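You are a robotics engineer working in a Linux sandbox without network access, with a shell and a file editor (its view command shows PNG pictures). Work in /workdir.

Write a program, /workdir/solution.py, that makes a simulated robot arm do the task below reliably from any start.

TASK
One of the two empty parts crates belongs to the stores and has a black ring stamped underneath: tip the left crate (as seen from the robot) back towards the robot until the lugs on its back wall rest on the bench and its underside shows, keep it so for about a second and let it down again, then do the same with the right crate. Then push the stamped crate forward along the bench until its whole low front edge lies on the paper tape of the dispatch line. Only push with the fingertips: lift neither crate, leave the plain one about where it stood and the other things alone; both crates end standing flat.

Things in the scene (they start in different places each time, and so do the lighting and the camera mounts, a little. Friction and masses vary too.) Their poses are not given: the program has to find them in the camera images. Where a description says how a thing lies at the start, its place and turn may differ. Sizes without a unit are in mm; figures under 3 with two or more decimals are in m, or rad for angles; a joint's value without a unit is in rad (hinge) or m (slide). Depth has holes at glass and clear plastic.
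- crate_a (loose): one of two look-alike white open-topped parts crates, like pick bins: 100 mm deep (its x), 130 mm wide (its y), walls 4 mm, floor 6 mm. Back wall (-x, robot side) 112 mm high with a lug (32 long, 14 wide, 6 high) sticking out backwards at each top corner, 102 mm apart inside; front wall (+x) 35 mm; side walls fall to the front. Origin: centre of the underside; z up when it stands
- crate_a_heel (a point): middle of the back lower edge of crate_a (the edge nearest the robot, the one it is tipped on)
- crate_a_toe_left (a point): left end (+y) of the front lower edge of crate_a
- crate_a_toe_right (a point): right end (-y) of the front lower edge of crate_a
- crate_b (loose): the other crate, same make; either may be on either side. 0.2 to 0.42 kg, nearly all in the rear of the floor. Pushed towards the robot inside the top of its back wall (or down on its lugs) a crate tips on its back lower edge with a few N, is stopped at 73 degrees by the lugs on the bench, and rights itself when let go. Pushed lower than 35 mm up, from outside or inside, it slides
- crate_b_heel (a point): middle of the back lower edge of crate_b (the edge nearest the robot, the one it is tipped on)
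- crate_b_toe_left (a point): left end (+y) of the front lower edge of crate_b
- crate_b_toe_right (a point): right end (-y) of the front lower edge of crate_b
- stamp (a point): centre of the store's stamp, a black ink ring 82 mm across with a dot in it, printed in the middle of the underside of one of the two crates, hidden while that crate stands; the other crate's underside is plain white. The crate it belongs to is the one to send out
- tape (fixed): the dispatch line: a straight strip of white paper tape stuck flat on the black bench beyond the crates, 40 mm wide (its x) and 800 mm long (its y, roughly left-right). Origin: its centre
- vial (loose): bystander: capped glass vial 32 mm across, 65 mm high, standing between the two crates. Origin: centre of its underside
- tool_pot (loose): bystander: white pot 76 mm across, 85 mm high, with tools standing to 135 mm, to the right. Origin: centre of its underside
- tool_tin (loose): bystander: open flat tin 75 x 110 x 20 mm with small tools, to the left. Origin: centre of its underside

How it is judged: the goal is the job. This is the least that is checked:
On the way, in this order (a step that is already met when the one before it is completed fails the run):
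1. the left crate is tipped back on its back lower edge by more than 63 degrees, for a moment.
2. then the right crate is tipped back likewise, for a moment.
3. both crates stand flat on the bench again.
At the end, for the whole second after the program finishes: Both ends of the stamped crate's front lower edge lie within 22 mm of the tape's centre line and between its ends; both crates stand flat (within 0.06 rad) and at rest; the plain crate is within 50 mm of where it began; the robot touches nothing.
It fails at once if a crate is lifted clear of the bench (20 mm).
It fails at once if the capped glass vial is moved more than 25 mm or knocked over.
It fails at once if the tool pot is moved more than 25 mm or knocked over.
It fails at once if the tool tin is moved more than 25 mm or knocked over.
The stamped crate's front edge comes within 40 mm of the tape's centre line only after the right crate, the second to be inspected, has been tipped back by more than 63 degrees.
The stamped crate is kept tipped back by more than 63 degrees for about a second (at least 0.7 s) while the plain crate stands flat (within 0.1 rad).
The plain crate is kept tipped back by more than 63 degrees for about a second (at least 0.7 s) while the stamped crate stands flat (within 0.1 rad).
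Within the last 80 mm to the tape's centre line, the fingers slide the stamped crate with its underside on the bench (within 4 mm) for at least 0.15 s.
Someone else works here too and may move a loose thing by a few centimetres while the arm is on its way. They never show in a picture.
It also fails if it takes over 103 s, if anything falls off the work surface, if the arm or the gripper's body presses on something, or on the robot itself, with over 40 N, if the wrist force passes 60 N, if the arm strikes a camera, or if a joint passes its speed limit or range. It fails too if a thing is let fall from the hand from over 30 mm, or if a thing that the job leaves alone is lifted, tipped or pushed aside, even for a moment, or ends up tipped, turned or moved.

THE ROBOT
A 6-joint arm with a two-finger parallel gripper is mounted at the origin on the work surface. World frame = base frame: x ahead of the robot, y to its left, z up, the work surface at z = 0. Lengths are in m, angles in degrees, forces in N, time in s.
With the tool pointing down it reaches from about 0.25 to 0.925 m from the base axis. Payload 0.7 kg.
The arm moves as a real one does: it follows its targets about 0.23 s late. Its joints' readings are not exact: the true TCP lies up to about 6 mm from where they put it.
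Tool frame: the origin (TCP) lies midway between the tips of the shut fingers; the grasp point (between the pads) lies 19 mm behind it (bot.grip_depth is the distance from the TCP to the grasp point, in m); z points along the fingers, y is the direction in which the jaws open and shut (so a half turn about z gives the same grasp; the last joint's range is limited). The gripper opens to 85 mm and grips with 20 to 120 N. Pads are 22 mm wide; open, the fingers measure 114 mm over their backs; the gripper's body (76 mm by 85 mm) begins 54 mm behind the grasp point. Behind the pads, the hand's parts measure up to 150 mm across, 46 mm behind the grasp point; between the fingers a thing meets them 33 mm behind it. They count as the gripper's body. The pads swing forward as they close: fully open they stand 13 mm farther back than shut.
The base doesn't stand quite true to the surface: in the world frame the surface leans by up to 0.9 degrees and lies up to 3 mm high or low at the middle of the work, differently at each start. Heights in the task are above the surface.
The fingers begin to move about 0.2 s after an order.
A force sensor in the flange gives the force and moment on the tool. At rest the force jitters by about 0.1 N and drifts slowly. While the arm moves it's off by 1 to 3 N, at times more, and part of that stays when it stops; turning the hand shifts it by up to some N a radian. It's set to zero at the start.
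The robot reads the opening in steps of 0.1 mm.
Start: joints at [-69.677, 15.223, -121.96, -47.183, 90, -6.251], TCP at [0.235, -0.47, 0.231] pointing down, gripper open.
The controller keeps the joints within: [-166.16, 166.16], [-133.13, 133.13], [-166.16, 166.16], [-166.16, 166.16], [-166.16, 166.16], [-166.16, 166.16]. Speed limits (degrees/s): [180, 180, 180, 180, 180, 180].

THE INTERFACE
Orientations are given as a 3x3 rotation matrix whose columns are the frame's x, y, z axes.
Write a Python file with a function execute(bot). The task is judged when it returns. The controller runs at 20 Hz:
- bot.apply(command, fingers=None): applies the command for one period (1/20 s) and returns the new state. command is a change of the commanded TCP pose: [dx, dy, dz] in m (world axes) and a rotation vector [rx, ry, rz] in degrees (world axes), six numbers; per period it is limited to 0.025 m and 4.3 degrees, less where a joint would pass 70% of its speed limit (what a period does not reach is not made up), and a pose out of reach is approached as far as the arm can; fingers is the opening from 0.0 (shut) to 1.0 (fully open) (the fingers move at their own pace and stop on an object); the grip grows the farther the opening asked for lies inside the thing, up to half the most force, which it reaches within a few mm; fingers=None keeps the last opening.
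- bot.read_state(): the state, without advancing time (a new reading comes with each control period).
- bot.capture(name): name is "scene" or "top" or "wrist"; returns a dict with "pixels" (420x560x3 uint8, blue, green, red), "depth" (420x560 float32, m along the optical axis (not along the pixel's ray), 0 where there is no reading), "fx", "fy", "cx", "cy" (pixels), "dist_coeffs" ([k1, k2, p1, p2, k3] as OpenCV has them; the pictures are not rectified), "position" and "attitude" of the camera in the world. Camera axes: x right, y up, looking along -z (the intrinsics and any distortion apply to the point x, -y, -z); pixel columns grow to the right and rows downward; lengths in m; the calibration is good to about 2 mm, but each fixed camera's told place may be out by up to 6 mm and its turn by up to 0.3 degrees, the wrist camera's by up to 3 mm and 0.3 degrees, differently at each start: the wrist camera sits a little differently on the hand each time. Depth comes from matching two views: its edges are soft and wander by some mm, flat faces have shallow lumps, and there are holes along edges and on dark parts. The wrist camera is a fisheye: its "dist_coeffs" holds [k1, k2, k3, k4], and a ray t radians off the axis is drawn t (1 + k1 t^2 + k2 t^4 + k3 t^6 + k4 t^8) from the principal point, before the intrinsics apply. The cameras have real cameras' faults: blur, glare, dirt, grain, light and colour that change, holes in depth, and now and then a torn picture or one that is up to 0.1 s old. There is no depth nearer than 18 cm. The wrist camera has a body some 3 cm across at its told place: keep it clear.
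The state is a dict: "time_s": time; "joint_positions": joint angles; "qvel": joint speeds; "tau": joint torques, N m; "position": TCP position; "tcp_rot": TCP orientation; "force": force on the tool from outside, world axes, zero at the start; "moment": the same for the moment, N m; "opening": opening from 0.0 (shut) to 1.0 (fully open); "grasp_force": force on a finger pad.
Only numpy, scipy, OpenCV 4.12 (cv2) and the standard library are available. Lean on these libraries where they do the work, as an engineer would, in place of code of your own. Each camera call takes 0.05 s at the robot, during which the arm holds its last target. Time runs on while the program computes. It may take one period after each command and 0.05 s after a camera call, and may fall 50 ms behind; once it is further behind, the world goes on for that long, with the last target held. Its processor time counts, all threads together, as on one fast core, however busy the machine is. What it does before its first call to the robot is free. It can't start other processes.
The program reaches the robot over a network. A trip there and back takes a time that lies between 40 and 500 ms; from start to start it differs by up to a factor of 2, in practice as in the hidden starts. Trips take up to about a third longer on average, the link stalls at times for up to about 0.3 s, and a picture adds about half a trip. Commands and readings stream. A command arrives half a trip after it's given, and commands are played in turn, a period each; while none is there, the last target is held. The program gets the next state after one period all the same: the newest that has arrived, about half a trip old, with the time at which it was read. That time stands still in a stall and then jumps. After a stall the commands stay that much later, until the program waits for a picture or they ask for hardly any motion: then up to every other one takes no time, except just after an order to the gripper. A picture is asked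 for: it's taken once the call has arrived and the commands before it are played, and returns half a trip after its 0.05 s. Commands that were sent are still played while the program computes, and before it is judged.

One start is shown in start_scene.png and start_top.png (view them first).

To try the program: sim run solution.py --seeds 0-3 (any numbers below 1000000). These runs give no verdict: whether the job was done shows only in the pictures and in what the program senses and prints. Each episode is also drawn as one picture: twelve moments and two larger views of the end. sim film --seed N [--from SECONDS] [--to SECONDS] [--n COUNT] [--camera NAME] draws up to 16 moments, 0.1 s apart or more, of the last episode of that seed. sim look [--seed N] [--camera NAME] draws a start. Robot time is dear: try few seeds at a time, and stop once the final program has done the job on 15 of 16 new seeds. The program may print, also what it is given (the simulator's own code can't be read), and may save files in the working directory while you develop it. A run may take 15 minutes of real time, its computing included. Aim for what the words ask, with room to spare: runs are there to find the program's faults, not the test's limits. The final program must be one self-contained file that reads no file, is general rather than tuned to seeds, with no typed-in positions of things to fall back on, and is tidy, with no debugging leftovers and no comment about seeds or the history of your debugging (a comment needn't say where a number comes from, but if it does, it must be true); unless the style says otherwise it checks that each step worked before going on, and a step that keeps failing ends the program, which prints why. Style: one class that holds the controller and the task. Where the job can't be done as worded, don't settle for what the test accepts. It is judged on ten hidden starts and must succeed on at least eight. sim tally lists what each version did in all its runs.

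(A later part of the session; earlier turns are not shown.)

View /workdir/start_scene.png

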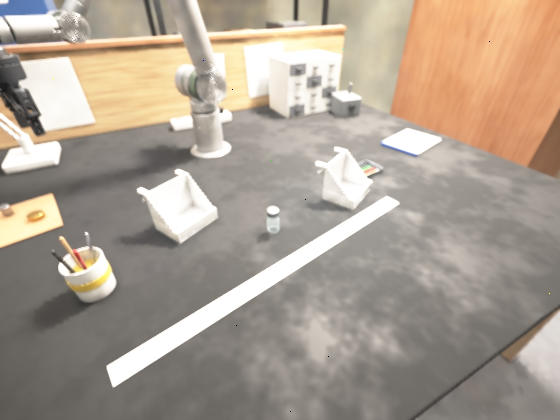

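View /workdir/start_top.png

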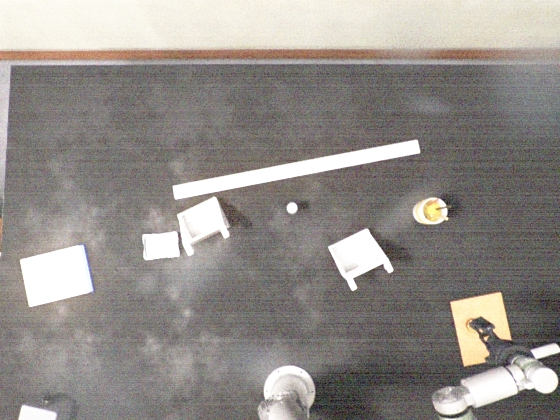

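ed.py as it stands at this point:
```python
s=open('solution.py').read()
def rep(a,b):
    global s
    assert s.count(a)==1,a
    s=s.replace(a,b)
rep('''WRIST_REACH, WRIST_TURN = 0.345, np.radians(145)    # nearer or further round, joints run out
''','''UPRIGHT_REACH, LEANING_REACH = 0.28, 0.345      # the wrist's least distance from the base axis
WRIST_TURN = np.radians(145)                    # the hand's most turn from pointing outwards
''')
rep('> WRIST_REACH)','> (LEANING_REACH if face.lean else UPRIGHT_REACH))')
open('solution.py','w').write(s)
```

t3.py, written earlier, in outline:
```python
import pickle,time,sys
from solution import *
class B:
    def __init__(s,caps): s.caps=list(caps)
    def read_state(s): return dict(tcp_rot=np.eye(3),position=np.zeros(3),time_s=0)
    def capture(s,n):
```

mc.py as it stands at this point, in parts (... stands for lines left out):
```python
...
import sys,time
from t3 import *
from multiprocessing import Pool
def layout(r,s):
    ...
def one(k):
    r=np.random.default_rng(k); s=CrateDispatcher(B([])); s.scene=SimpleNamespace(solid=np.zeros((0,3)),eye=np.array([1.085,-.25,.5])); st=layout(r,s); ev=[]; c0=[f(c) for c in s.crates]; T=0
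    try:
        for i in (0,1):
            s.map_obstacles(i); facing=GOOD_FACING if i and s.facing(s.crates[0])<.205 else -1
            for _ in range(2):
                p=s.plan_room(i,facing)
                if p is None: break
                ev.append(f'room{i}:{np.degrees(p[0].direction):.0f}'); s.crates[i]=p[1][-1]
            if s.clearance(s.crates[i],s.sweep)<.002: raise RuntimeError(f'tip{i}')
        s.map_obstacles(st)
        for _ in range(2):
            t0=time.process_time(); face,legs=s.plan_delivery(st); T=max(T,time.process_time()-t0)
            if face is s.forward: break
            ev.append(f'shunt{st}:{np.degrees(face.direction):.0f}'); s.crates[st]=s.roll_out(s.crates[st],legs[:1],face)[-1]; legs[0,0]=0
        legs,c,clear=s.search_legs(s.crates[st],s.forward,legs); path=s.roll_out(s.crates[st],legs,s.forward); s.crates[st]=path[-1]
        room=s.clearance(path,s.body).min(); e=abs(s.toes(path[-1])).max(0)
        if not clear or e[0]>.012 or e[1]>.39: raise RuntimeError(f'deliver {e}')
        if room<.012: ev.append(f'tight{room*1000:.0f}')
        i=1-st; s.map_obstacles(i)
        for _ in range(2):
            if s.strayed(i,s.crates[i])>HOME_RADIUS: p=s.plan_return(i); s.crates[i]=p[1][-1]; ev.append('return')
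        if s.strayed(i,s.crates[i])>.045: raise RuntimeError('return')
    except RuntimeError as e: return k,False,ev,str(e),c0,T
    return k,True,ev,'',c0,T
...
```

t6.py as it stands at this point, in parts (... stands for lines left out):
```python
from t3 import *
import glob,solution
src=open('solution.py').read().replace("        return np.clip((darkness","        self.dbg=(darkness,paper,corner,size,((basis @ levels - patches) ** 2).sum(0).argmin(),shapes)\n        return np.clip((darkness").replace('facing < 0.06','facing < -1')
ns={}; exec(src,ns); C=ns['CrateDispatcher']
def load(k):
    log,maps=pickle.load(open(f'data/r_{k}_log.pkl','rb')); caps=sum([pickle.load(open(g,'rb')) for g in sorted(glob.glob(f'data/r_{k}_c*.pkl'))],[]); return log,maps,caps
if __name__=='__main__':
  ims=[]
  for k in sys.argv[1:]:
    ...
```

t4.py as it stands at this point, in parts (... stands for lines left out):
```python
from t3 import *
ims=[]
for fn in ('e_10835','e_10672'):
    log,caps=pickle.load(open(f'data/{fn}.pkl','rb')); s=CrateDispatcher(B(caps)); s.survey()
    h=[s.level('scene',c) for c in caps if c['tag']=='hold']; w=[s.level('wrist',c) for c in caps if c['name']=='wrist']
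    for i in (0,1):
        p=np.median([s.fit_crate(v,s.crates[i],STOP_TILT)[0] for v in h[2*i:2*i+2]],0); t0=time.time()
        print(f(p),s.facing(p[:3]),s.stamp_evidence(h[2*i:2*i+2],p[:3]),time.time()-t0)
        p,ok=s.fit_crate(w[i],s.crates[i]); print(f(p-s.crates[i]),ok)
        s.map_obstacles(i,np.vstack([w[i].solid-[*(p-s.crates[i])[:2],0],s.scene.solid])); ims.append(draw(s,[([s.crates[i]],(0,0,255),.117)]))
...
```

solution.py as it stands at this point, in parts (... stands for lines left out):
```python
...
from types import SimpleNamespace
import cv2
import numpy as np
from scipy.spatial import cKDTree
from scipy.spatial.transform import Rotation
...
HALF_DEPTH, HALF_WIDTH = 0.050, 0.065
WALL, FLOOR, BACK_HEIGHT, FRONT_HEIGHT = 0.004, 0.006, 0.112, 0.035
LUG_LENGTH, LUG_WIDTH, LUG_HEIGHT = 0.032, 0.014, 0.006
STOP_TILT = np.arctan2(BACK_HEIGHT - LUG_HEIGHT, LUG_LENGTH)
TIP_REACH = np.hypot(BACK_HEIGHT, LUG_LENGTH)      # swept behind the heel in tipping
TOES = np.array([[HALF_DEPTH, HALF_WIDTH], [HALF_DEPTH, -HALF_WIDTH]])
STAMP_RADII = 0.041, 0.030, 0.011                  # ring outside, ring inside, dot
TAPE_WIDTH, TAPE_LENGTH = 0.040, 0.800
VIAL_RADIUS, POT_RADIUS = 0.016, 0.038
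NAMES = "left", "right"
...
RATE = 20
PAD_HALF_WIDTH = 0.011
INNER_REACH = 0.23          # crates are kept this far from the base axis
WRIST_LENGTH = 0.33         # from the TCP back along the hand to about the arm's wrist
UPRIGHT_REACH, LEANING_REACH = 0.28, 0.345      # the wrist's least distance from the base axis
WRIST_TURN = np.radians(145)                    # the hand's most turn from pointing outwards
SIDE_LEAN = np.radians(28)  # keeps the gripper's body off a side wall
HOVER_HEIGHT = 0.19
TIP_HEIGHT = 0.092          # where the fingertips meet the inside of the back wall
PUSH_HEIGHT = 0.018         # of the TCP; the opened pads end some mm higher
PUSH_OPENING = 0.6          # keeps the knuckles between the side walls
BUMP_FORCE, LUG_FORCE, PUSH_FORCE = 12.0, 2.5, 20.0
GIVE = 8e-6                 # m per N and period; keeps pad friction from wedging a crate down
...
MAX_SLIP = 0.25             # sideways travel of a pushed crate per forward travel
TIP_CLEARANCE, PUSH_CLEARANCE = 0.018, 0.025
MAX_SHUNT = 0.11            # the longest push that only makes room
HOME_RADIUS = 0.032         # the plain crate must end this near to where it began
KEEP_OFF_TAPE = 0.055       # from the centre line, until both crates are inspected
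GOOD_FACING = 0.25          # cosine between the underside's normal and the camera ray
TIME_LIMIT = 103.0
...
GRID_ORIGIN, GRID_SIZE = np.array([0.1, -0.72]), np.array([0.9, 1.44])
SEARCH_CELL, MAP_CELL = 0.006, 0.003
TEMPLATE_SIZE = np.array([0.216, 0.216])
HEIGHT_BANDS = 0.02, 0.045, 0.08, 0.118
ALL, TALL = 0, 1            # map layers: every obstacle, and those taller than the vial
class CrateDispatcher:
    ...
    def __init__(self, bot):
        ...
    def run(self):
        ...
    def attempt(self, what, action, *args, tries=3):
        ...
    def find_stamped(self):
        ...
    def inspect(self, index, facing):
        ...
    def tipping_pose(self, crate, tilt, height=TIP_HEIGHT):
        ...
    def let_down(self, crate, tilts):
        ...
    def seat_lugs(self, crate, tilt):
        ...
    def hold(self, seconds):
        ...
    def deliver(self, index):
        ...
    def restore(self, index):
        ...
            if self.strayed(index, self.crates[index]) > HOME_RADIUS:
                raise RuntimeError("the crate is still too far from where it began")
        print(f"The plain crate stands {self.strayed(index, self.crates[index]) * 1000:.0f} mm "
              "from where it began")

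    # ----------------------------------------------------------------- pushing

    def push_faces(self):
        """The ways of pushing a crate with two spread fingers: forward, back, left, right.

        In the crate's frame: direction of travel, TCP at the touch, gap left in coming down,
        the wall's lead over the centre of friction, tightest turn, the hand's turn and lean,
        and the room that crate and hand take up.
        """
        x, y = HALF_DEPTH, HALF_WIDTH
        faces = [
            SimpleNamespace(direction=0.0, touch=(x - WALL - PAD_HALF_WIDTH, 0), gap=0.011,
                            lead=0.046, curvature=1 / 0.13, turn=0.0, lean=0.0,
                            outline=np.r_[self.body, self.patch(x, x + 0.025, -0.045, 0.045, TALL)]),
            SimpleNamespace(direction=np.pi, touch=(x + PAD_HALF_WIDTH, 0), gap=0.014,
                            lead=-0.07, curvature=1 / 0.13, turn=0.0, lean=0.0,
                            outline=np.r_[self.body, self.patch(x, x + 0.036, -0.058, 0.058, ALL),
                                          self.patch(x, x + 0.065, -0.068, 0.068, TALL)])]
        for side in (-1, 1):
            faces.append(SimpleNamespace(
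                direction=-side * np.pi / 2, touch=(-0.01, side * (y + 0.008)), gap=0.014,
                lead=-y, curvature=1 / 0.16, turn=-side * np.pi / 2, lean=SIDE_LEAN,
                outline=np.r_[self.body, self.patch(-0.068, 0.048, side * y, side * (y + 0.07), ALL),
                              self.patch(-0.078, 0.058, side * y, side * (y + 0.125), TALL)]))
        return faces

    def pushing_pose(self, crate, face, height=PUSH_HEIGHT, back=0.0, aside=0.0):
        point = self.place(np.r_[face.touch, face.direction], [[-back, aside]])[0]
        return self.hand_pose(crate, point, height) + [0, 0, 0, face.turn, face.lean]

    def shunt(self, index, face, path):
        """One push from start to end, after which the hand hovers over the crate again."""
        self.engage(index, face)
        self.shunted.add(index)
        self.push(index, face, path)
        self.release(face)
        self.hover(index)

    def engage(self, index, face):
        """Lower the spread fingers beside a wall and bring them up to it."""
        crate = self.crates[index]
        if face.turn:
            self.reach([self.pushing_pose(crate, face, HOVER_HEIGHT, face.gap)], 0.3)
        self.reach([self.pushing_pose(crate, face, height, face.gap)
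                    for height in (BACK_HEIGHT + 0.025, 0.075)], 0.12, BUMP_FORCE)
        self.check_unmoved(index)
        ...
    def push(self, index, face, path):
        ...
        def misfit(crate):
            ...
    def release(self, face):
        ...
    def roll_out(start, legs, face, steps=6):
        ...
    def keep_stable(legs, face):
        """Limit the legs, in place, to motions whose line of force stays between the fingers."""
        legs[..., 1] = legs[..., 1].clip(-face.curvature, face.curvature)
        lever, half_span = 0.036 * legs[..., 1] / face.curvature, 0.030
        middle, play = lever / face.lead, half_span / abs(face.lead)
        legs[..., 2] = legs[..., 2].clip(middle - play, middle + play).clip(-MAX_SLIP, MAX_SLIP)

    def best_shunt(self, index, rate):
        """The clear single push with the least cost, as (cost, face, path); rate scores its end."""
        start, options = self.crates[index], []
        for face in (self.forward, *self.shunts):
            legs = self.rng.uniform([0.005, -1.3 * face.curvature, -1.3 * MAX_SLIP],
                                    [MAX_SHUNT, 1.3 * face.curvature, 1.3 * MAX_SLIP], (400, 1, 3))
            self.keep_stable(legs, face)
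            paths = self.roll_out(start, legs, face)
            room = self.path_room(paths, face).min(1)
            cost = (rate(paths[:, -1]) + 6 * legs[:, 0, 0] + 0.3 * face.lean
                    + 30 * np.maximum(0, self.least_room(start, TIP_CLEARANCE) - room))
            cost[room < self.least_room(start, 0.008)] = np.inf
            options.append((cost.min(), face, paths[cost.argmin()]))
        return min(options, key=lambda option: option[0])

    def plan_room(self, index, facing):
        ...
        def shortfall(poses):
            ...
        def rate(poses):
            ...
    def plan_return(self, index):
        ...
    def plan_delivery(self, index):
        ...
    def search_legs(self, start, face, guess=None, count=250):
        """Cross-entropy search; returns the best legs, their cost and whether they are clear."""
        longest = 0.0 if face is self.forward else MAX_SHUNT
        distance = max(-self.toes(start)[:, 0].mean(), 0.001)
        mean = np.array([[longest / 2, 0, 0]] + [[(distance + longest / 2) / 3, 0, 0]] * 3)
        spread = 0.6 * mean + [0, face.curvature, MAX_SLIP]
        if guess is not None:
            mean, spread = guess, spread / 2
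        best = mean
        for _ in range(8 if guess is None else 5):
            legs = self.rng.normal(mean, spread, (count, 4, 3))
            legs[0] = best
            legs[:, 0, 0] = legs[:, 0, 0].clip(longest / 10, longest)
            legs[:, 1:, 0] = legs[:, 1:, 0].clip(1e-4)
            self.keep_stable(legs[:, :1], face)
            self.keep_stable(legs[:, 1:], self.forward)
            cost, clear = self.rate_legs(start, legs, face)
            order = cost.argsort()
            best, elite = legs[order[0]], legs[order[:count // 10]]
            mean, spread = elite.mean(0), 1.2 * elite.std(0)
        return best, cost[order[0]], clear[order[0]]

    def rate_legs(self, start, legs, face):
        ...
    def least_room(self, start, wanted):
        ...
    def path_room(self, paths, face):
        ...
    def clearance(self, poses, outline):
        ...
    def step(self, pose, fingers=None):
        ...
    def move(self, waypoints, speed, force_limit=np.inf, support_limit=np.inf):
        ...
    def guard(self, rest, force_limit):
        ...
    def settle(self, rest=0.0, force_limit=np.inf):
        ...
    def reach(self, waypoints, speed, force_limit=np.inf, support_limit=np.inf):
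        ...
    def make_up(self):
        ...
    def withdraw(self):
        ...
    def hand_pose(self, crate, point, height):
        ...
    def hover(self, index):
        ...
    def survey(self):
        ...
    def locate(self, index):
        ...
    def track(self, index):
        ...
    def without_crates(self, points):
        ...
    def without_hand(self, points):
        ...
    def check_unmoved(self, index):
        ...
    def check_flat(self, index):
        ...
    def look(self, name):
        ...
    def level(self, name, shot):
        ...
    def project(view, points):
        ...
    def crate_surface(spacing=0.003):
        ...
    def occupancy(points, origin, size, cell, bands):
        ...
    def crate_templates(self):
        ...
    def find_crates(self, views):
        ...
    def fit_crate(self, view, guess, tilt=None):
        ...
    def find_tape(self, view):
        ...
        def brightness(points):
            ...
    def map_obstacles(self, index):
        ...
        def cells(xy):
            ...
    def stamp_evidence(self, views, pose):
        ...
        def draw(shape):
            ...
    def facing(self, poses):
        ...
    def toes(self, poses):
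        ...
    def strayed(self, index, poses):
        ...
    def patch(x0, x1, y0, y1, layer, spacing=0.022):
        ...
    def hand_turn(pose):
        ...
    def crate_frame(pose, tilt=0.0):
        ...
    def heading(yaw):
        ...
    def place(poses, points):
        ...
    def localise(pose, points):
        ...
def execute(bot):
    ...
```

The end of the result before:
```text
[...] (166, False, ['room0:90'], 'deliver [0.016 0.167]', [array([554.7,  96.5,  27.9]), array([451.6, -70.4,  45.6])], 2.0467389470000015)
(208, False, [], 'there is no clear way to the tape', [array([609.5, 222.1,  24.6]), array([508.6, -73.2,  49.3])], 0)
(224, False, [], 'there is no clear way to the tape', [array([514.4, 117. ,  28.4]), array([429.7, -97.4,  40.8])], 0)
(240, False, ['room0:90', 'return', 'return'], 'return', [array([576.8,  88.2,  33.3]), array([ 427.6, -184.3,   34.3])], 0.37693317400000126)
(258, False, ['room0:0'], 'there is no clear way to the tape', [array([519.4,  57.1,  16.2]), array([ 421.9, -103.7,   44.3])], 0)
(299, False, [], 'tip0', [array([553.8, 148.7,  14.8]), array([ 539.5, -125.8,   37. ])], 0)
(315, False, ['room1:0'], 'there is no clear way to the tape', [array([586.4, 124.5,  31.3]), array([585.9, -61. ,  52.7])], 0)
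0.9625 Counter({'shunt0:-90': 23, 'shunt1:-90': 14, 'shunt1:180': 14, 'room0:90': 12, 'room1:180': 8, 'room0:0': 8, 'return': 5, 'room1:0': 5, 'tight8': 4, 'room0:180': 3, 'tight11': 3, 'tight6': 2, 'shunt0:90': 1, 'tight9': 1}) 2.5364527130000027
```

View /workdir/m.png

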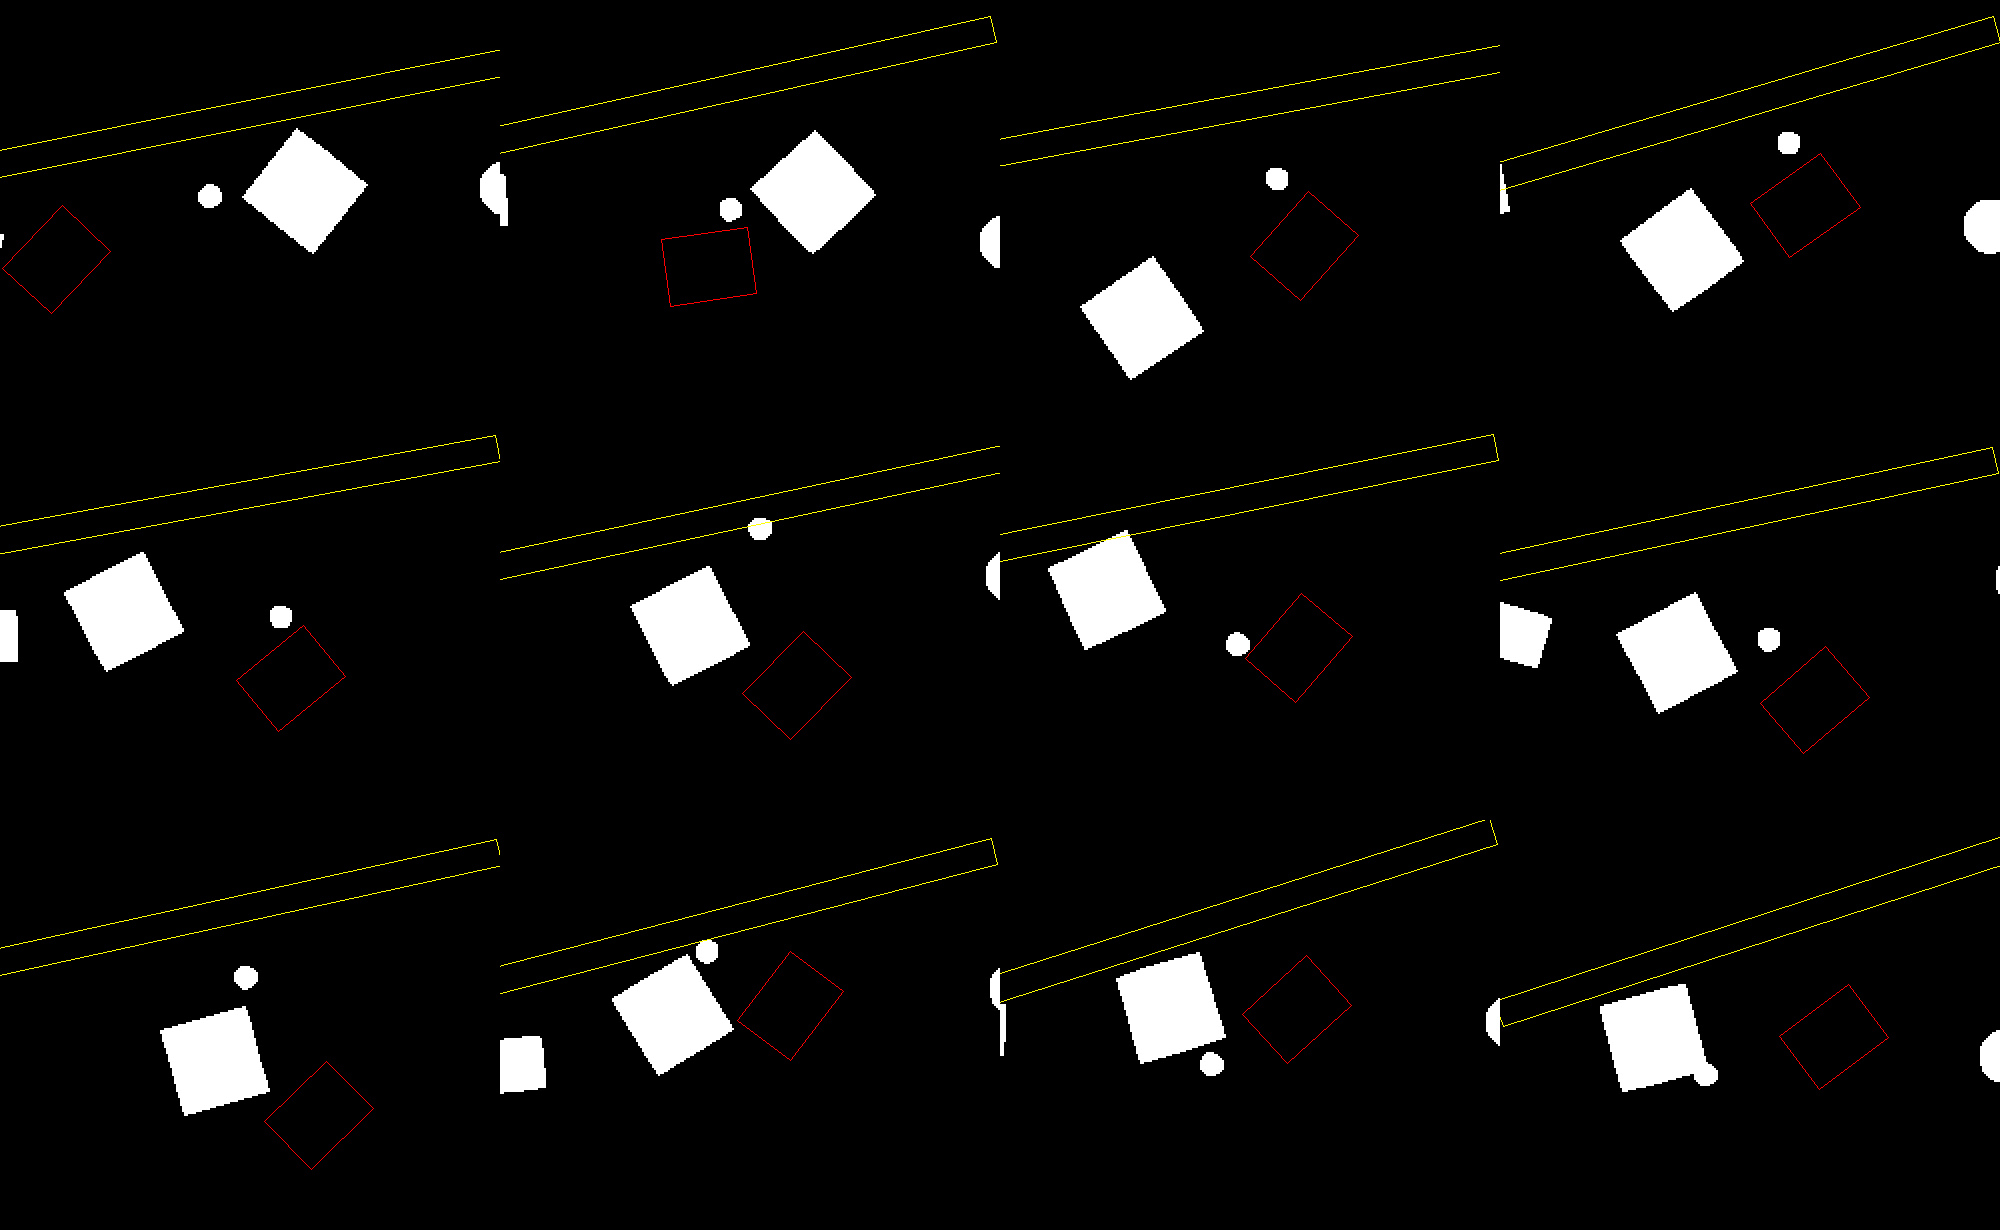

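```bash
cd /workdir; sim run solution.py --seeds 200-207 | grep -v drawn
```

```text
seed 200: ran (60.09 s, 0.35 s of it while the program computed)
  peaks (forces smoothed over 0.04 s; joint_speed as a share of its limit): {'wrist_N': 17.22, 'joint_speed': 0.22}
  printed:
    The left crate tipped 74 degrees, stamp evidence +0.42
    The right crate tipped 74 degrees, stamp evidence -0.85
    The left crate is the stamped one
    The toes are [ 3. -1.] mm past the tape's centre line
    The plain crate stands 0 mm from where it began
    Done
seed 201: ran (69.18 s, 0.83 s of it while the program computed)
  peaks (forces smoothed over 0.04 s; joint_speed as a share of its limit): {'wrist_N': 10.43, 'joint_speed': 0.47}
  printed:
    The left crate tipped 73 degrees, stamp evidence -0.13
    The right crate tipped 73 degrees, stamp evidence -1.00
    The left crate is the stamped one
    Shunting the stamped crate to get a clear run at the tape
    The toes are [-1. -0.] mm past the tape's centre line
    The plain crate stands 1 mm from where it began
    Done
seed 202: ran (87.91 s, 1.02 s of it while the program computed)
  peaks (forces smoothed over 0.04 s; joint_speed as a share of its limit): {'wrist_N': 13.32, 'joint_speed': 0.27}
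  printed:
    The left crate tipped 72 degrees, stamp evidence +0.00
    Shifting the right crate before tipping it
    The right crate tipped 74 degrees, stamp evidence +1.00
    The right crate is the stamped one
    Shunting the stamped crate to get a clear run at the tape
    The toes are [1. 0.] mm past the tape's centre line
    The plain crate stands 6 mm from where it began
    Done
seed 203: ran (75.55 s, 0.8 s of it while the program computed)
  peaks (forces smoothed over 0.04 s; joint_speed as a share of its limit): {'wrist_N': 11.25, 'joint_speed': 0.44}; upsets: ['crate_a was moved 23 mm at 6.6 s']
  printed:
    Trouble tipping the left crate: the crate has been moved
    The left crate tipped 75 degrees, stamp evidence +0.00
    The right crate tipped 73 degrees, stamp evidence -1.00
    The left crate is the stamped one
    Shunting the stamped crate to get a clear run at the tape
    The toes are [ 1. -0.] mm past the tape's centre line
    The plain crate stands 1 mm from where it began
    Done
seed 204: ran (68.29 s, 0.47 s of it while the program computed)
  peaks (forces smoothed over 0.04 s; joint_speed as a share of its limit): {'wrist_N': 11.2, 'joint_speed': 0.43}
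  printed:
    Shifting the left crate before tipping it
    The left crate tipped 73 degrees, stamp evidence -0.13
    The right crate tipped 74 degrees, stamp evidence -1.00
    The left crate is the stamped one
    The toes are [ 1. -1.] mm past the tape's centre line
    The plain crate stands 0 mm from where it began
    Done
seed 205: ran (54.24 s, 0.38 s of it while the program computed)
  peaks (forces smoothed over 0.04 s; joint_speed as a share of its limit): {'wrist_N': 12.73, 'joint_speed': 0.2}; upsets: ['crate_a was moved 21 mm at 4.2 s']
  printed:
    The left crate tipped 71 degrees, stamp evidence +0.00
    The right crate tipped 73 degrees, stamp evidence -1.00
    The left crate is the stamped one
    The toes are [ 2. -2.] mm past the tape's centre line
    The plain crate stands 0 mm from where it began
    Done
seed 206: ran (50.97 s, 1.84 s of it while the program computed)
  peaks (forces smoothed over 0.04 s; joint_speed as a share of its limit): {'wrist_N': 12.68, 'joint_speed': 0.24}; upsets: ['crate_a was moved 22 mm at 9.7 s']
  printed:
    The left crate tipped 72 degrees, stamp evidence -0.25
    Shifting the right crate before tipping it
    The right crate tipped 74 degrees, stamp evidence +0.49
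    The right crate is the stamped one
    Trouble pushing the stamped crate to the tape: there is no clear way to the tape
    Trouble pushing the stamped crate to the tape: there is no clear way to the tape
    Trouble pushing the stamped crate to the tape: there is no clear way to the tape
    Stopped: pushing the stamped crate to the tape failed 3 times
seed 207: ran (54.89 s, 0.2 s of it while the program computed)
  peaks (forces smoothed over 0.04 s; joint_speed as a share of its limit): {'wrist_N': 14.64, 'joint_speed': 0.21}; upsets: ['crate_a was moved 16 mm at 21.2 s']
  printed:
    The left crate tipped 73 degrees, stamp evidence -0.21
    The right crate tipped 73 degrees, stamp evidence +0.65
    The right crate is the stamped one
    The toes are [-3.  3.] mm past the tape's centre line
    The plain crate stands 2 mm from where it began
    Done
8 run
```

```bash
cd /workdir; ls -t pics | head -8; sim film --seed 201 --from 30 --to 34.5 --n 4;  sim film --seed 204 --from 42 --to 48 --n 4; cp $(ls -t pics/film_*_206.png | head -1) a.png;  python3 -c "
import cv2,glob,numpy as np
a=[cv2.imread(glob.glob(f'pics/part_*_{k}.png')[-1]) for k in (201,204)]; cv2.imwrite('m.png',np.vstack(a))"
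```

View /workdir/a.png

View /workdir/m.png

```text
film_65_207.png
film_65_206.png
film_65_205.png
film_65_204.png
film_65_203.png
film_65_202.png
film_65_201.png
film_65_200.png
picture: /workdir/pics/part_5_201.png
picture: /workdir/pics/part_6_204.png
```

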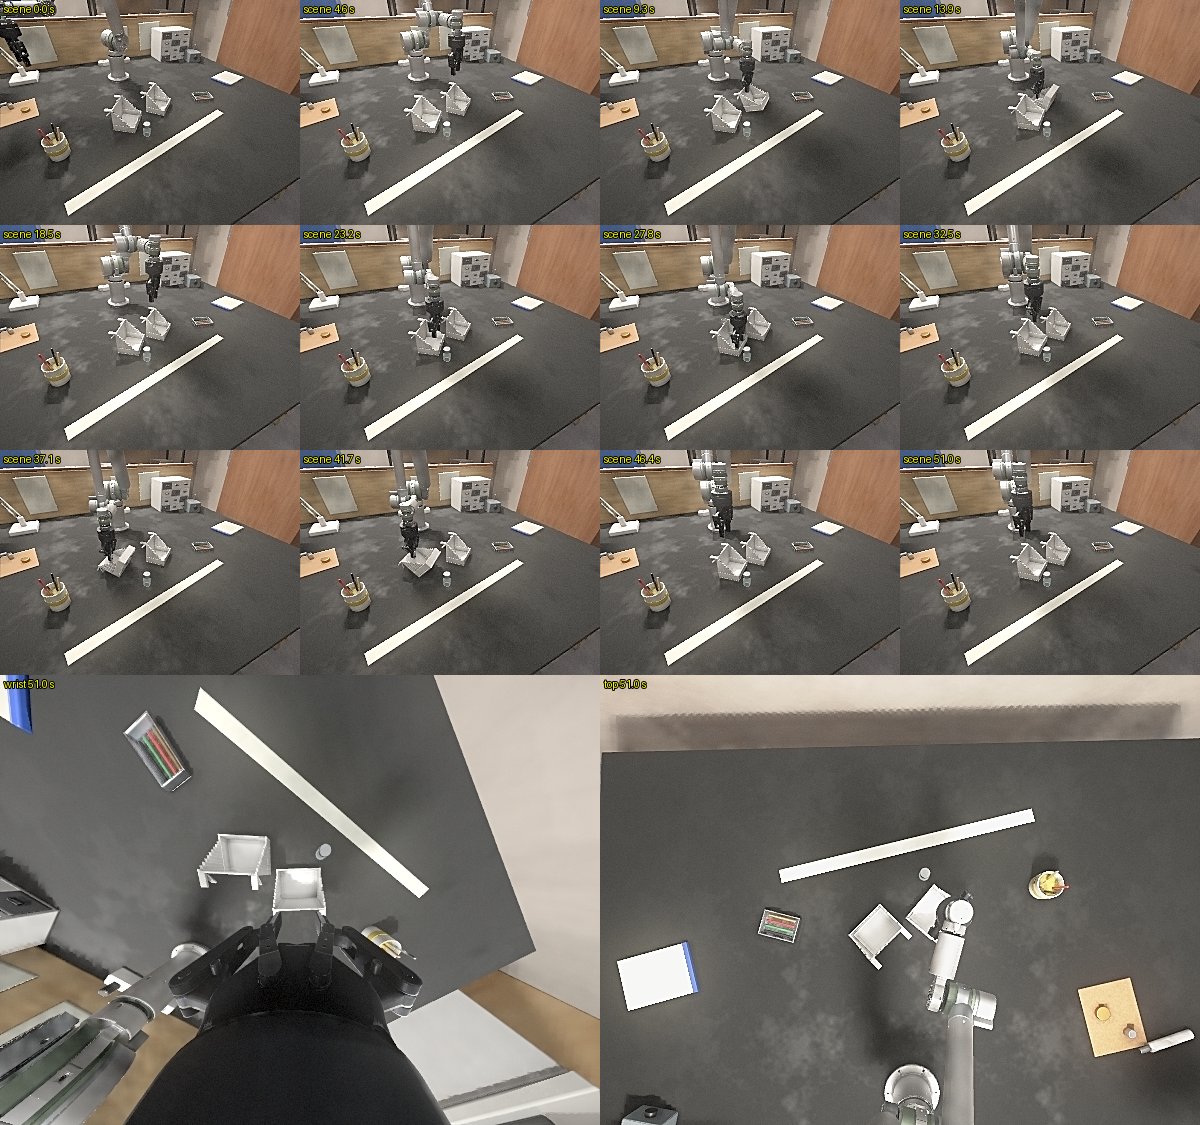

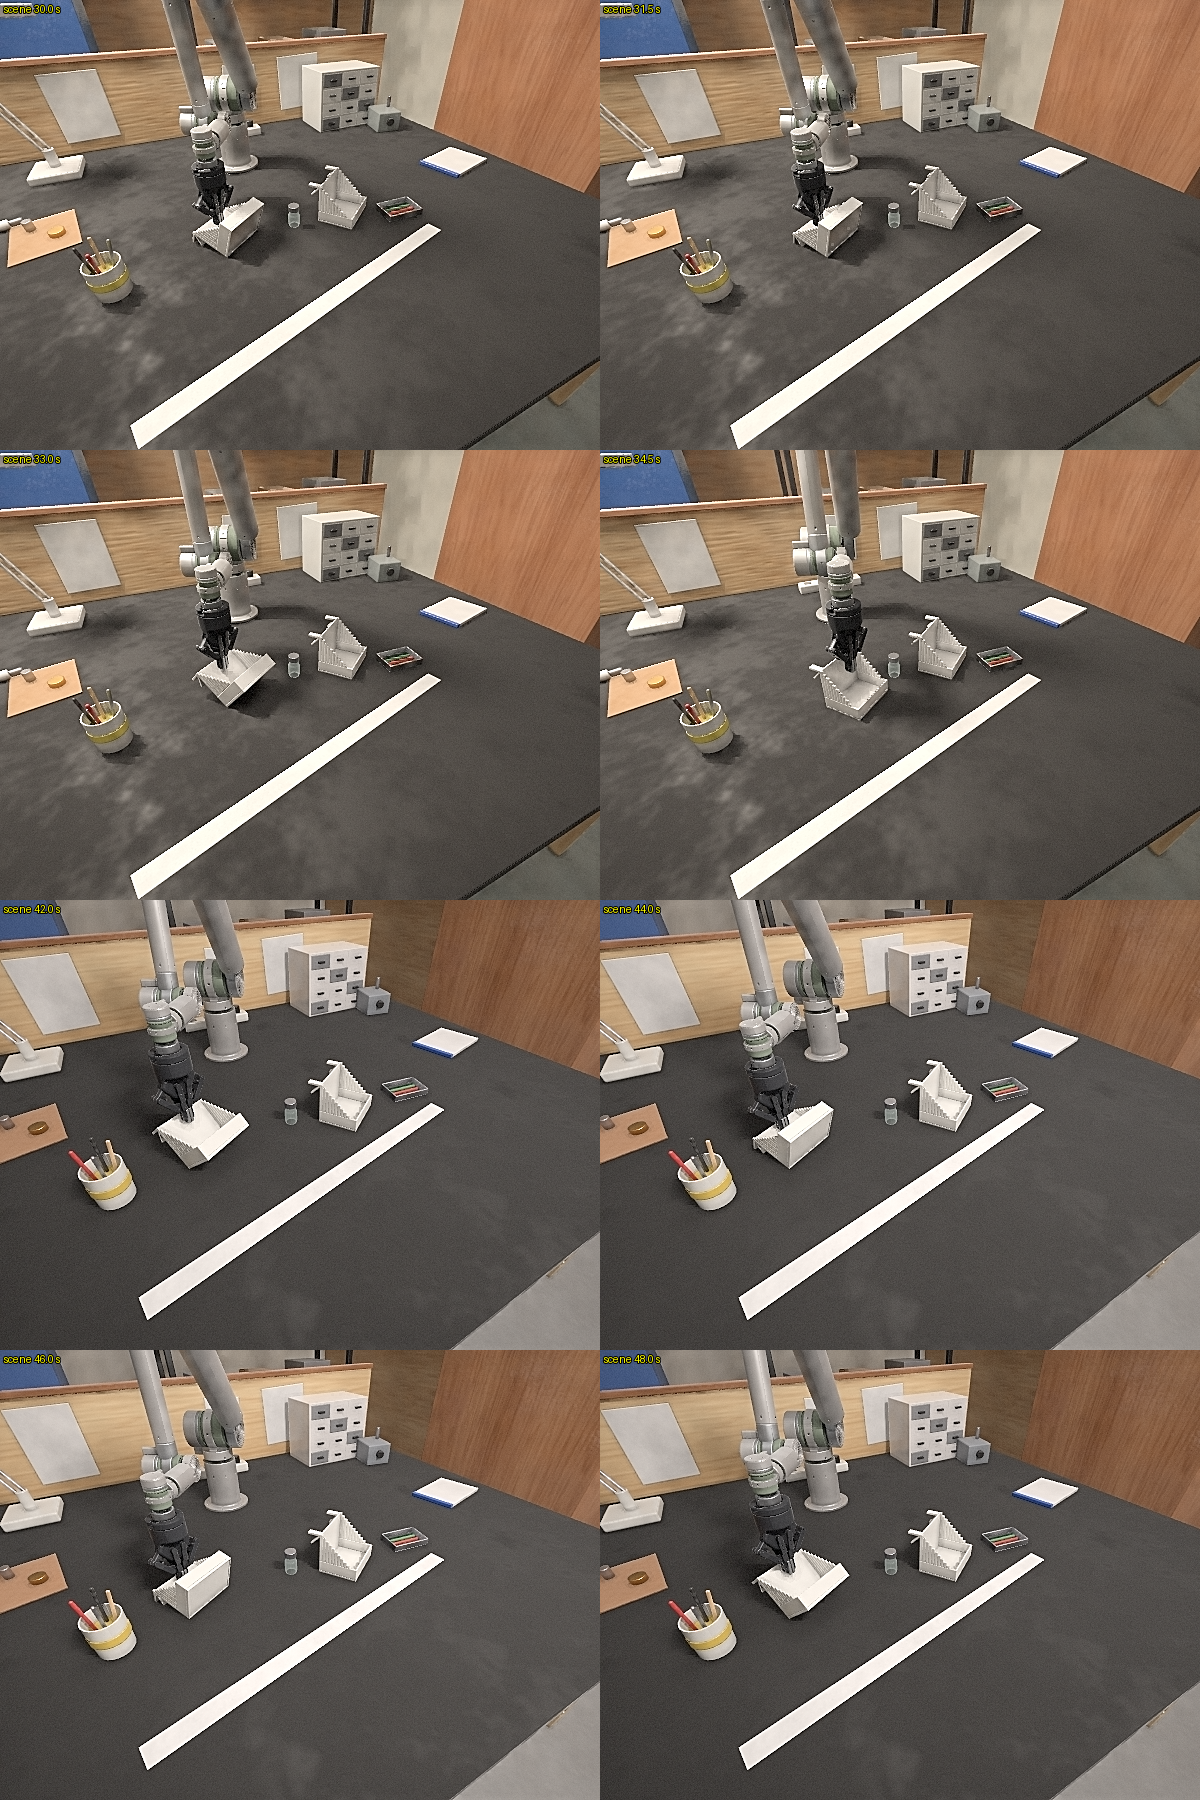

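```bash
cd /workdir; cp solution.py v3.py; cat > ed.py <<'E'
s=open('solution.py').read()
def rep(a,b):
    global s
    assert s.count(a)==1,a
    s=s.replace(a,b)
def cut(a,b,new):
    global s
    i=s.index(a); j=s.index(b,i); s=s[:i]+new+s[j:]
cut('    def push_faces','    def shunt(','''    def push_faces(self):
        """The ways of pushing a crate; the first is straight forward.

        In the crate's frame: direction of travel, TCP at the touch, gap left in coming down,
        tightest turn, the wall's lead over the centre of friction (None where one finger pushes
        and the crate takes its own turn), and the room that crate and hand take up.
        """
        def face(direction, touch, gap, curvature, lead, hand, height=PUSH_HEIGHT, turn=0.0, lean=0.0):
            outline = np.vstack([self.body, *(self.patch(*area) for area in hand)])
            return SimpleNamespace(direction=direction, touch=touch, gap=gap, curvature=curvature,
                                   lead=lead, outline=outline, height=height, turn=turn, lean=lean)

        x, y = HALF_DEPTH, HALF_WIDTH
        faces = [
            # Two fingers inside the front wall, then two outside it.
            face(0.0, (x - WALL - PAD_HALF_WIDTH, 0), 0.011, 1 / 0.13, 0.046,
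                 [(x, x + 0.025, -0.045, 0.045, TALL)]),
            face(np.pi, (x + PAD_HALF_WIDTH, 0), 0.014, 1 / 0.13, -0.07,
                 [(x, x + 0.036, -0.058, 0.058, ALL), (x, x + 0.065, -0.068, 0.068, TALL)])]
        for side in (-1, 1):
            towards = side * np.pi / 2
            faces += [
                # Two fingers outside a side wall.
                face(-towards, (-0.01, side * (y + 0.008)), 0.014, 1 / 0.16, -y,
                     [(-0.068, 0.048, side * y, side * (y + 0.07), ALL),
                      (-0.078, 0.058, side * y, side * (y + 0.125), TALL)],
                     turn=-towards, lean=SIDE_LEAN),
                # One finger inside a side wall, near the front: the crate swings about its rear.
                face(towards, (0.026, side * 0.023), 0.02, side / 0.11, None,
                     [(-x, x, side * y, side * (y + 0.015), ALL),
                      (-0.015, x + 0.02, side * y, side * (y + 0.028), TALL)],
                     height=PUSH_HEIGHT + 0.007)]
        return faces

    def pushing_pose(self, crate, face, height=None, back=0.0, aside=0.0):
        point = self.place(np.r_[face.touch, face.direction], [[-back, aside]])[0]
        return self.hand_pose(crate, point, height or face.height) + [0, 0, 0, face.turn, face.lean]

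''')
rep('''        legs[..., 1] = legs[..., 1].clip(-face''','''        if face.lead is None:
            legs[..., 1:] = face.curvature, 0.0
            return
        legs[..., 1] = legs[..., 1].clip(-face''')
rep('''            legs = self.rng.uniform([0.005, -1.3 * face.curvature, -1.3 * MAX_SLIP],
                                    [MAX_SHUNT, 1.3 * face.curvature, 1.3 * MAX_SLIP], (400, 1, 3))
''','''            legs = self.rng.uniform([0.05, -1.3, -1.3], [1, 1.3, 1.3], (400, 1, 3))
            legs *= MAX_SHUNT, face.curvature, MAX_SLIP
''')
rep('[0, face.curvature, MAX_SLIP]','[0, self.forward.curvature, MAX_SLIP]')
open('solution.py','w').write(s)
s=open('mc.py').read()
s=s.replace("{np.degrees(p[0].direction):.0f}'","{np.degrees(p[0].direction):.0f}{\"s\"*(p[0].lead is None)}'").replace("{np.degrees(face.direction):.0f}'","{np.degrees(face.direction):.0f}{\"s\"*(face.lead is None)}'")
open('mc.py','w').write(s)
s=open('wrap.txt').read()
s=s.replace("round(np.degrees(face.direction)),","round(np.degrees(face.direction)),face.lead,"); open('wrap.txt','w').write(s)
E
python3 ed.py; OMP_NUM_THREADS=1 python3 mc.py 400 | grep -v "True,"; cat solution.py wrap.txt > dbg.py; rm data/r_*; sim run dbg.py --seeds 206,14,202
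```

```text
(12, False, [], 'tip0', [array([598.4, 124.2,  16.7]), array([580.5, -70.2,  42.5])], 0)
(299, False, [], 'tip0', [array([553.8, 148.7,  14.8]), array([ 539.5, -125.8,   37. ])], 0)
0.995 Counter({'shunt1:-90s': 31, 'shunt0:-90': 22, 'room0:90': 12, 'shunt1:-90': 10, 'room0:0': 8, 'room1:180': 7, 'return': 5, 'room1:0': 4, 'room0:180': 3, 'tight11': 2, 'shunt0:-90s': 2, 'shunt0:90s': 2, 'tight8': 2, 'room1:-90s': 2, 'shunt0:90': 1, 'tight9': 1}) 3.480190803
seed 206: ran (76.96 s, 1.78 s of it while the program computed)
  peaks (forces smoothed over 0.04 s; joint_speed as a share of its limit): {'wrist_N': 11.53, 'joint_speed': 0.25}; upsets: ['crate_a was moved 22 mm at 10.0 s']
  printed:
     t 4.1 hover 0 [465.2  94.5  42.8] off [2.1 2.2] room 43 42
     t 14.3 hold Fz 6.0 11.3 z 30.7
    The left crate tipped 73 degrees, stamp evidence -0.22
     t 20.9 hover 1 [513.4 -81.3  52.3] off [2.  2.3] room 23 28
    Shifting the right crate before tipping it
     t 27.9 push -90 None [ 14.6 -13.6 -10.4] err [0. 0. 0.] room 40 to [528.  -94.9  41.9] F [2.4 1.4 2.3]
     t 31.1 hover 1 [527.6 -92.2  39.9] off [3.5 2.8] room 38 48
     t 41.5 hold Fz 6.8 10.7 z 31.2
    The right crate tipped 74 degrees, stamp evidence +1.00
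    The right crate is the stamped one
     t 46.3 hover 1 [527.5 -92.1  40. ] off [3.3 2.4] room 40 47
    Shunting the stamped crate to get a clear run at the tape
     t 57.8 push -90 None [ 24.9 -84.  -46.9] err [0. 0. 0.] room 54 to [ 552.4 -176.1   -6.9] F [3.  5.6 5.4]
     t 61.0 hover 1 [ 561.  -170.2  -11.2] off [3.9 3.8] room 45 48
     t 68.2 push 0 0.046 [59.5 -7.9  9.4] err [ 1.1  2.7 -0.9] room 39 to [ 620.4 -178.1   -1.7] F [7.2 1.6 8.5]
     t 70.8 push 0 0.046 [59.9  0.6  9.5] err [ 0.3 -1.  -0.5] room 46 to [ 681.4 -174.9    6.8] F [2.2 1.6 2.5]
     t 72.6 push 0 0.046 [28.7  4.3  6.1] err [ 0.5  0.1 -0.5] room 49 to [ 710.4 -171.6   12.4] F [1.1 0.9 1.3]
    The toes are [ 2. -0.] mm past the tape's centre line
    The plain crate stands 0 mm from where it began
    Done
    file 108001
    force jumps [14, 15, 41, 42, 58, 59, 66]
seed 14: ran (71.03 s, 1.82 s of it while the program computed)
  peaks (forces smoothed over 0.04 s; joint_speed as a share of its limit): {'wrist_N': 14.44, 'joint_speed': 0.45}
  printed:
     t 4.7 hover 0 [409.8 286.2  61.4] off [-0.7 -2.3] room 40 64
     t 15.4 hold Fz 4.5 8.7 z 28.7
    The left crate tipped 74 degrees, stamp evidence +0.00
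     t 21.8 hover 1 [ 482.7 -107.5   24.5] off [-1.7  0.1] room 101 96
     t 32.4 hold Fz 4.3 14.0 z 28.3
    The right crate tipped 73 degrees, stamp evidence -1.00
    The left crate is the stamped one
     t 38.7 hover 0 [408.6 283.5  60.9] off [-1.9 -3.2] room 43 67
    Shunting the stamped crate to get a clear run at the tape
     t 50.7 push -90 -0.065 [ 80.8 -70.7 -20.8] err [0. 0. 0.] room 54 to [489.3 212.8  40.1] F [3.7 3.  5.7]
     t 55.2 hover 0 [488.9 212.9  39.2] off [-2.6 -2.1] room 54 70
     t 63.5 push 0 0.046 [ 55.7  22.5 -19.7] err [-2.5 -0.7 -0.5] room 47 to [544.6 235.3  19.4] F [3.1 2.3 4.6]
     t 65.3 push 0 0.046 [38.1 13.6 -0.9] err [-0.7  0.1 -0.4] room 41 to [580.2 248.2  18. ] F [1.5 1.2 1.3]
     t 66.7 push 0 0.046 [14.9  4.6 -0.3] err [ 0.   1.3 -0.6] room 43 to [594.5 252.8  17.3] F [3.2 1.3 4.7]
    The toes are [ 2. -1.] mm past the tape's centre line
    The plain crate stands 3 mm from where it began
    Done
    file 109173
    force jumps [15, 16, 32, 33, 67, 68]
seed 202: ran (92.47 s, 0.76 s of it while the program computed)
  peaks (forces smoothed over 0.04 s; joint_speed as a share of its limit): {'wrist_N': 12.9, 'joint_speed': 0.42}
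  printed:
     t 5.0 hover 0 [524.9 216.2  45.3] off [-4.4  0.2] room 76 16
     t 15.9 hold Fz 4.9 11.3 z 30.2
    The left crate tipped 73 degrees, stamp evidence +0.00
     t 21.9 hover 1 [481.3 -38.8  59.8] off [-4.   0.1] room 82 102
    Shifting the right crate before tipping it
     t 30.1 push -90 None [ 21.1 -15.9 -13.8] err [0. 0. 0.] room 84 to [502.4 -54.7  46. ] F [2.  1.1 1.7]
     t 33.4 hover 1 [500.3 -47.5  46.4] off [-4.2 -0. ] room 80 101
    Shifting the right crate before tipping it
     t 40.8 push 180 -0.07 [ -9.1 -10.2  -6. ] err [0. 0. 0.] room 89 to [491.2 -57.7  40.4] F [2.1 2.5 4.6]
     t 44.3 hover 1 [489.  -60.1  39.6] off [-4.1  0.3] room 92 110
     t 55.6 hold Fz 4.0 11.9 z 30.2
    The right crate tipped 73 degrees, stamp evidence -0.33
     t 60.6 hover 1 [487.8 -61.4  39.4] off [-3.7  0.7] room 95 107
    Shifting the right crate before tipping it
     t 70.5 push 90 -0.065 [-17.8  21.4  -9.9] err [0. 0. 0.] room 75 to [470.  -40.   29.5] F [1.4 1.8 1.4]
     t 75.2 hover 1 [471.8 -40.   28.6] off [-3.7  0.3] room 74 71
     t 86.5 hold Fz 6.1 12.3 z 30.3
    The right crate tipped 73 degrees, stamp evidence +0.20
    Stopped: the pictures do not tell which crate is stamped
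    file 107276
    force jumps [15, 16, 17, 55, 56, 57, 86, 87]
seed 14 drawn, picture: /workdir/pics/film_68_14.png
seed 202 drawn, picture: /workdir/pics/film_68_202.png
seed 206 drawn, picture: /workdir/pics/film_68_206.png
3 run
```

```bash
cd /workdir; sed -i "s/.replace('facing < 0.06','facing < -1')/.replace('if weight == 0','if False')/" t6.py; python3 t6.py 107276 108001 109173
```

View /workdir/m.png

```text
107276 [525.3 216.8  45.9  73. ] facing -0.07 ev -0.00 dark -0.25 paper 84 [0. 1.]
107276 [487.9 -61.4  40.   73.5] facing 0.27 ev -0.50 dark 0.13 paper 117 [1.5 0.5]
107276 [470.8 -41.7  28.9  73.3] facing 0.38 ev 1.00 dark 0.36 paper 106 [0.5 0.5]
108001 [464.9  92.2  42.2  72.9] facing 0.13 ev -0.22 dark -0.03 paper 102 [0.5 0.5]
108001 [527.9 -91.8  40.8  74.4] facing 0.26 ev 1.00 dark 0.56 paper 87 [0.  0.5]
109173 [411.5 288.5  60.3  74.3] facing -0.23 ev -0.00 dark -0.00 paper 87 [-1.5  0.5]
109173 [ 479.8 -107.7   24.3   73.2] facing 0.48 ev -1.00 dark -0.05 paper 146 [0.5 1.5]
```

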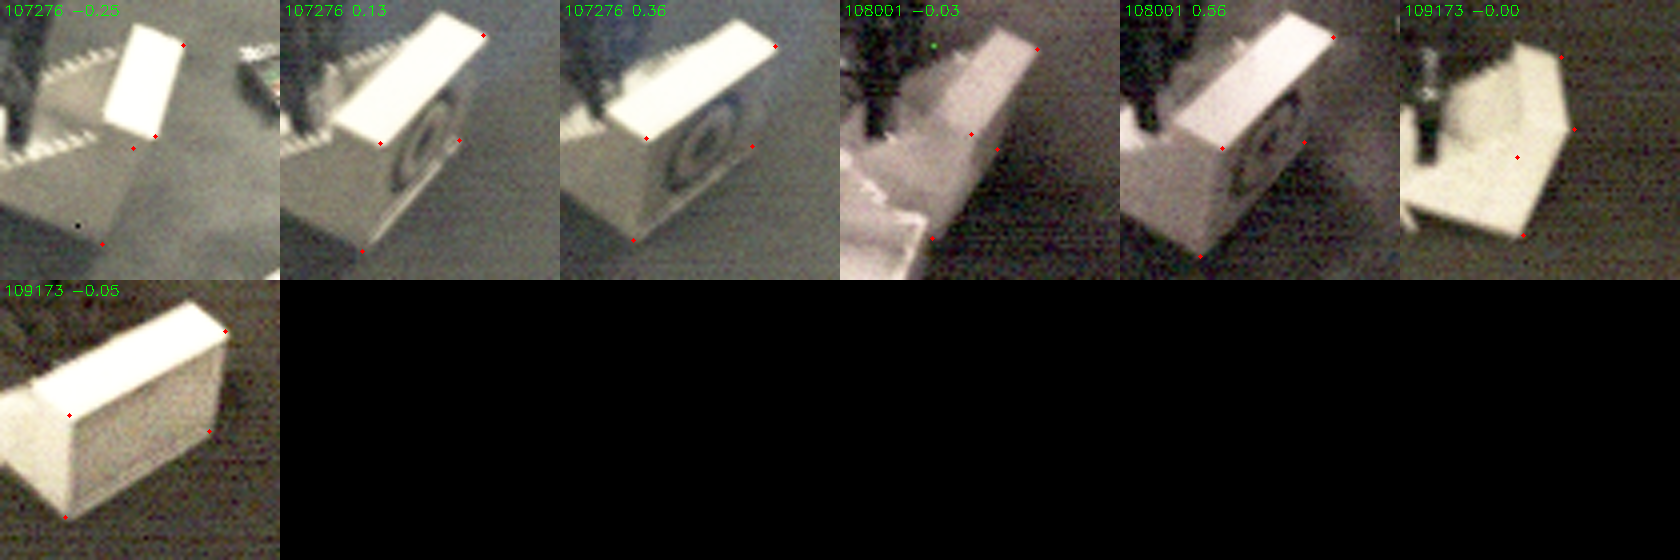

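```bash
cd /workdir; mkdir -p und; cat > ex.py <<'E'
# extract underside samples
from t6 import *
def save(name,V,p,s): pickle.dump(([SimpleNamespace(pixels=v.pixels,matrix=v.matrix,distortion=v.distortion,attitude=v.attitude,eye=v.eye) for v in V],p),open(f'und/{name}.pkl','wb'))
for fn in ('e_10835','e_10672'):
    log,caps=pickle.load(open(f'data/{fn}.pkl','rb')); s=C(B(caps+caps)); s.survey(); h=[s.level('scene',c) for c in caps if c['tag']=='hold']
    for i in (0,1): V=h[2*i:2*i+2]; save(f'{fn}_{i}',V,np.median([s.fit_crate(v,s.crates[i],STOP_TILT)[0] for v in V],0),s)
for g in glob.glob('data/r_*_log.pkl'):
    k=g.split('_')[1]; log,maps,caps=load(k); s=C(B(caps)); s.survey(); T=np.array([l['time_s'] for l in log])
    z=[log[min(np.searchsorted(T,c['t']),len(T)-1)] for c in caps]
    held=[i for i,l in enumerate(z) if .015<l['position'][2]<.048 and l['opening']<.1]
    for n,grp in enumerate(np.split(held,np.flatnonzero(np.diff(held)>1)+1)):
        V=[s.level('scene',caps[i]) for i in grp[-3:]]; l=z[grp[-1]]; R=l['tcp_rot']; yaw=np.arctan2(R[1,0],R[0,0]); g=np.r_[l['position'][:2]+.126*s.heading(yaw),yaw]
        save(f'r_{k}_{n}',V,np.median([s.fit_crate(v,g,STOP_TILT)[0] for v in V],0),s)
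E
python3 ex.py; cat > det.py <<'E'
from t3 import *
import glob
s=CrateDispatcher(B([]))
def det(view,picture,pose):
    axes, origin = s.crate_frame(pose, STOP_TILT)
    x, y, zoom = HALF_DEPTH, HALF_WIDTH, 4
    underside = [[-x, -y, 0], [x, -y, 0], [x, y, 0], [-x, y, 0]]
    front = [[x, -y, 0], [x, y, 0], [x, y, FRONT_HEIGHT], [x, -y, FRONT_HEIGHT]]
    y *= np.sign((view.eye - origin) @ axes[:, 1])
    side = [[-x, y, 0], [x, y, 0], [x, y, FRONT_HEIGHT], [-x, y, BACK_HEIGHT]]
    circle = np.c_[s.heading(np.linspace(0, 2 * np.pi, 40)), np.zeros(40)]
    shapes = [s.project(view, np.array(shape) @ axes.T + origin) for shape in (underside, front, side, *(r * circle for r in STAMP_RADII))]
    corner = shapes[0].min(0).astype(int) - 8
    size = tuple(int(n) for n in shapes[0].max(0) + 8 - corner)
    def draw(shape):
        canvas = np.zeros((size[1] * zoom, size[0] * zoom), np.float32)
        cv2.fillPoly(canvas, [np.round((shape - corner + 0.5) * zoom - 0.5).astype(np.int32)], 1)
        return cv2.GaussianBlur(cv2.resize(canvas, size, interpolation=cv2.INTER_AREA), (0, 0), 0.9)
    underside, front, side, outer, inner, dot = map(draw, shapes); ring=outer-inner+dot
    centre = corner + np.subtract(size, 1) / 2; shifts = np.arange(-3, 3.1, 0.5)
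    def patches(p,area): return np.array([cv2.getRectSubPix(p, size, (centre[0] + du, centre[1] + dv))[area] for du in shifts for dv in shifts]).T
    paper=np.median(cv2.getRectSubPix(picture,size,tuple(centre))[underside>.8])
    out=[]
    area = cv2.dilate(underside, np.ones((5, 5), np.uint8)) > 0.4
    rows, columns = (r - r.mean() for r in np.nonzero(area))
    basis = np.c_[ring[area], underside[area], front[area], side[area], (1 - underside - front - side)[area], rows, columns]
    for p in (picture,np.minimum(picture,1.25*paper)):
        P=patches(p.astype('f4'),area); L=np.linalg.lstsq(basis,P,rcond=None)[0]; k=((basis@L-P)**2).sum(0).argmin(); out.append(-L[0,k]/L[1,k])
    sm=cv2.GaussianBlur(picture,(0,0),.6)
    hat=cv2.morphologyEx(sm,cv2.MORPH_BLACKHAT,cv2.getStructuringElement(cv2.MORPH_ELLIPSE,(7,7)))/paper
    area=underside>.6; P=patches(hat.astype('f4'),area); t=ring[area]-ring[area].mean(); P=P-P.mean(0)
    amp=t@P/(t@t); corr=t@P/np.linalg.norm(t)/np.linalg.norm(P,axis=0); k=corr.argmax()
    return out+[amp[k],corr[k]]
if __name__=='__main__':
  r=np.random.default_rng(0); rows=[]
  for g in sorted(glob.glob('und/*')):
    V,p=pickle.load(open(g,'rb')); s.scene=V[0]; fa=s.facing(p[:3])
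    if fa<.1: continue
    pic=np.median([v.pixels.mean(2) for v in V],0).astype('f4'); A=[]
    for n in range(20):
        q=cv2.GaussianBlur(pic,(0,0),r.uniform(.01,.8))+r.normal(0,r.uniform(0,4),pic.shape).astype('f4')
        A.append(det(V[0],q,p[:3]+r.normal(0,[.0015,.0015,.015])))
    A=np.array(A); rows.append((fa,g,det(V[0],pic,p[:3]),A))
  for fa,g,d,A in sorted(rows,key=lambda r:r[0]): print(g[4:-4].ljust(11),'%.2f'%fa,' | '.join('%5.2f (%5.2f %5.2f)'%(d[i],A[:,i].min(),A[:,i].max()) for i in range(4)))
E
python3 det.py
```

```text
Traceback (most recent call last):
  File "/workdir/ex.py", line 5, in <module>
    log,caps=pickle.load(open(f'data/{fn}.pkl','rb')); s=C(B(caps+caps)); s.survey(); h=[s.level('scene',c) for c in caps if c['tag']=='hold']
                                                                          ~~~~~~~~^^
  File "<string>", line 569, in survey
  File "<string>", line 624, in look
  File "/workdir/t3.py", line 9, in capture
    c=next(c for c in s.caps if c['name']==n); s.caps=[x for x in s.caps if x is not c]; return c
StopIteration
```

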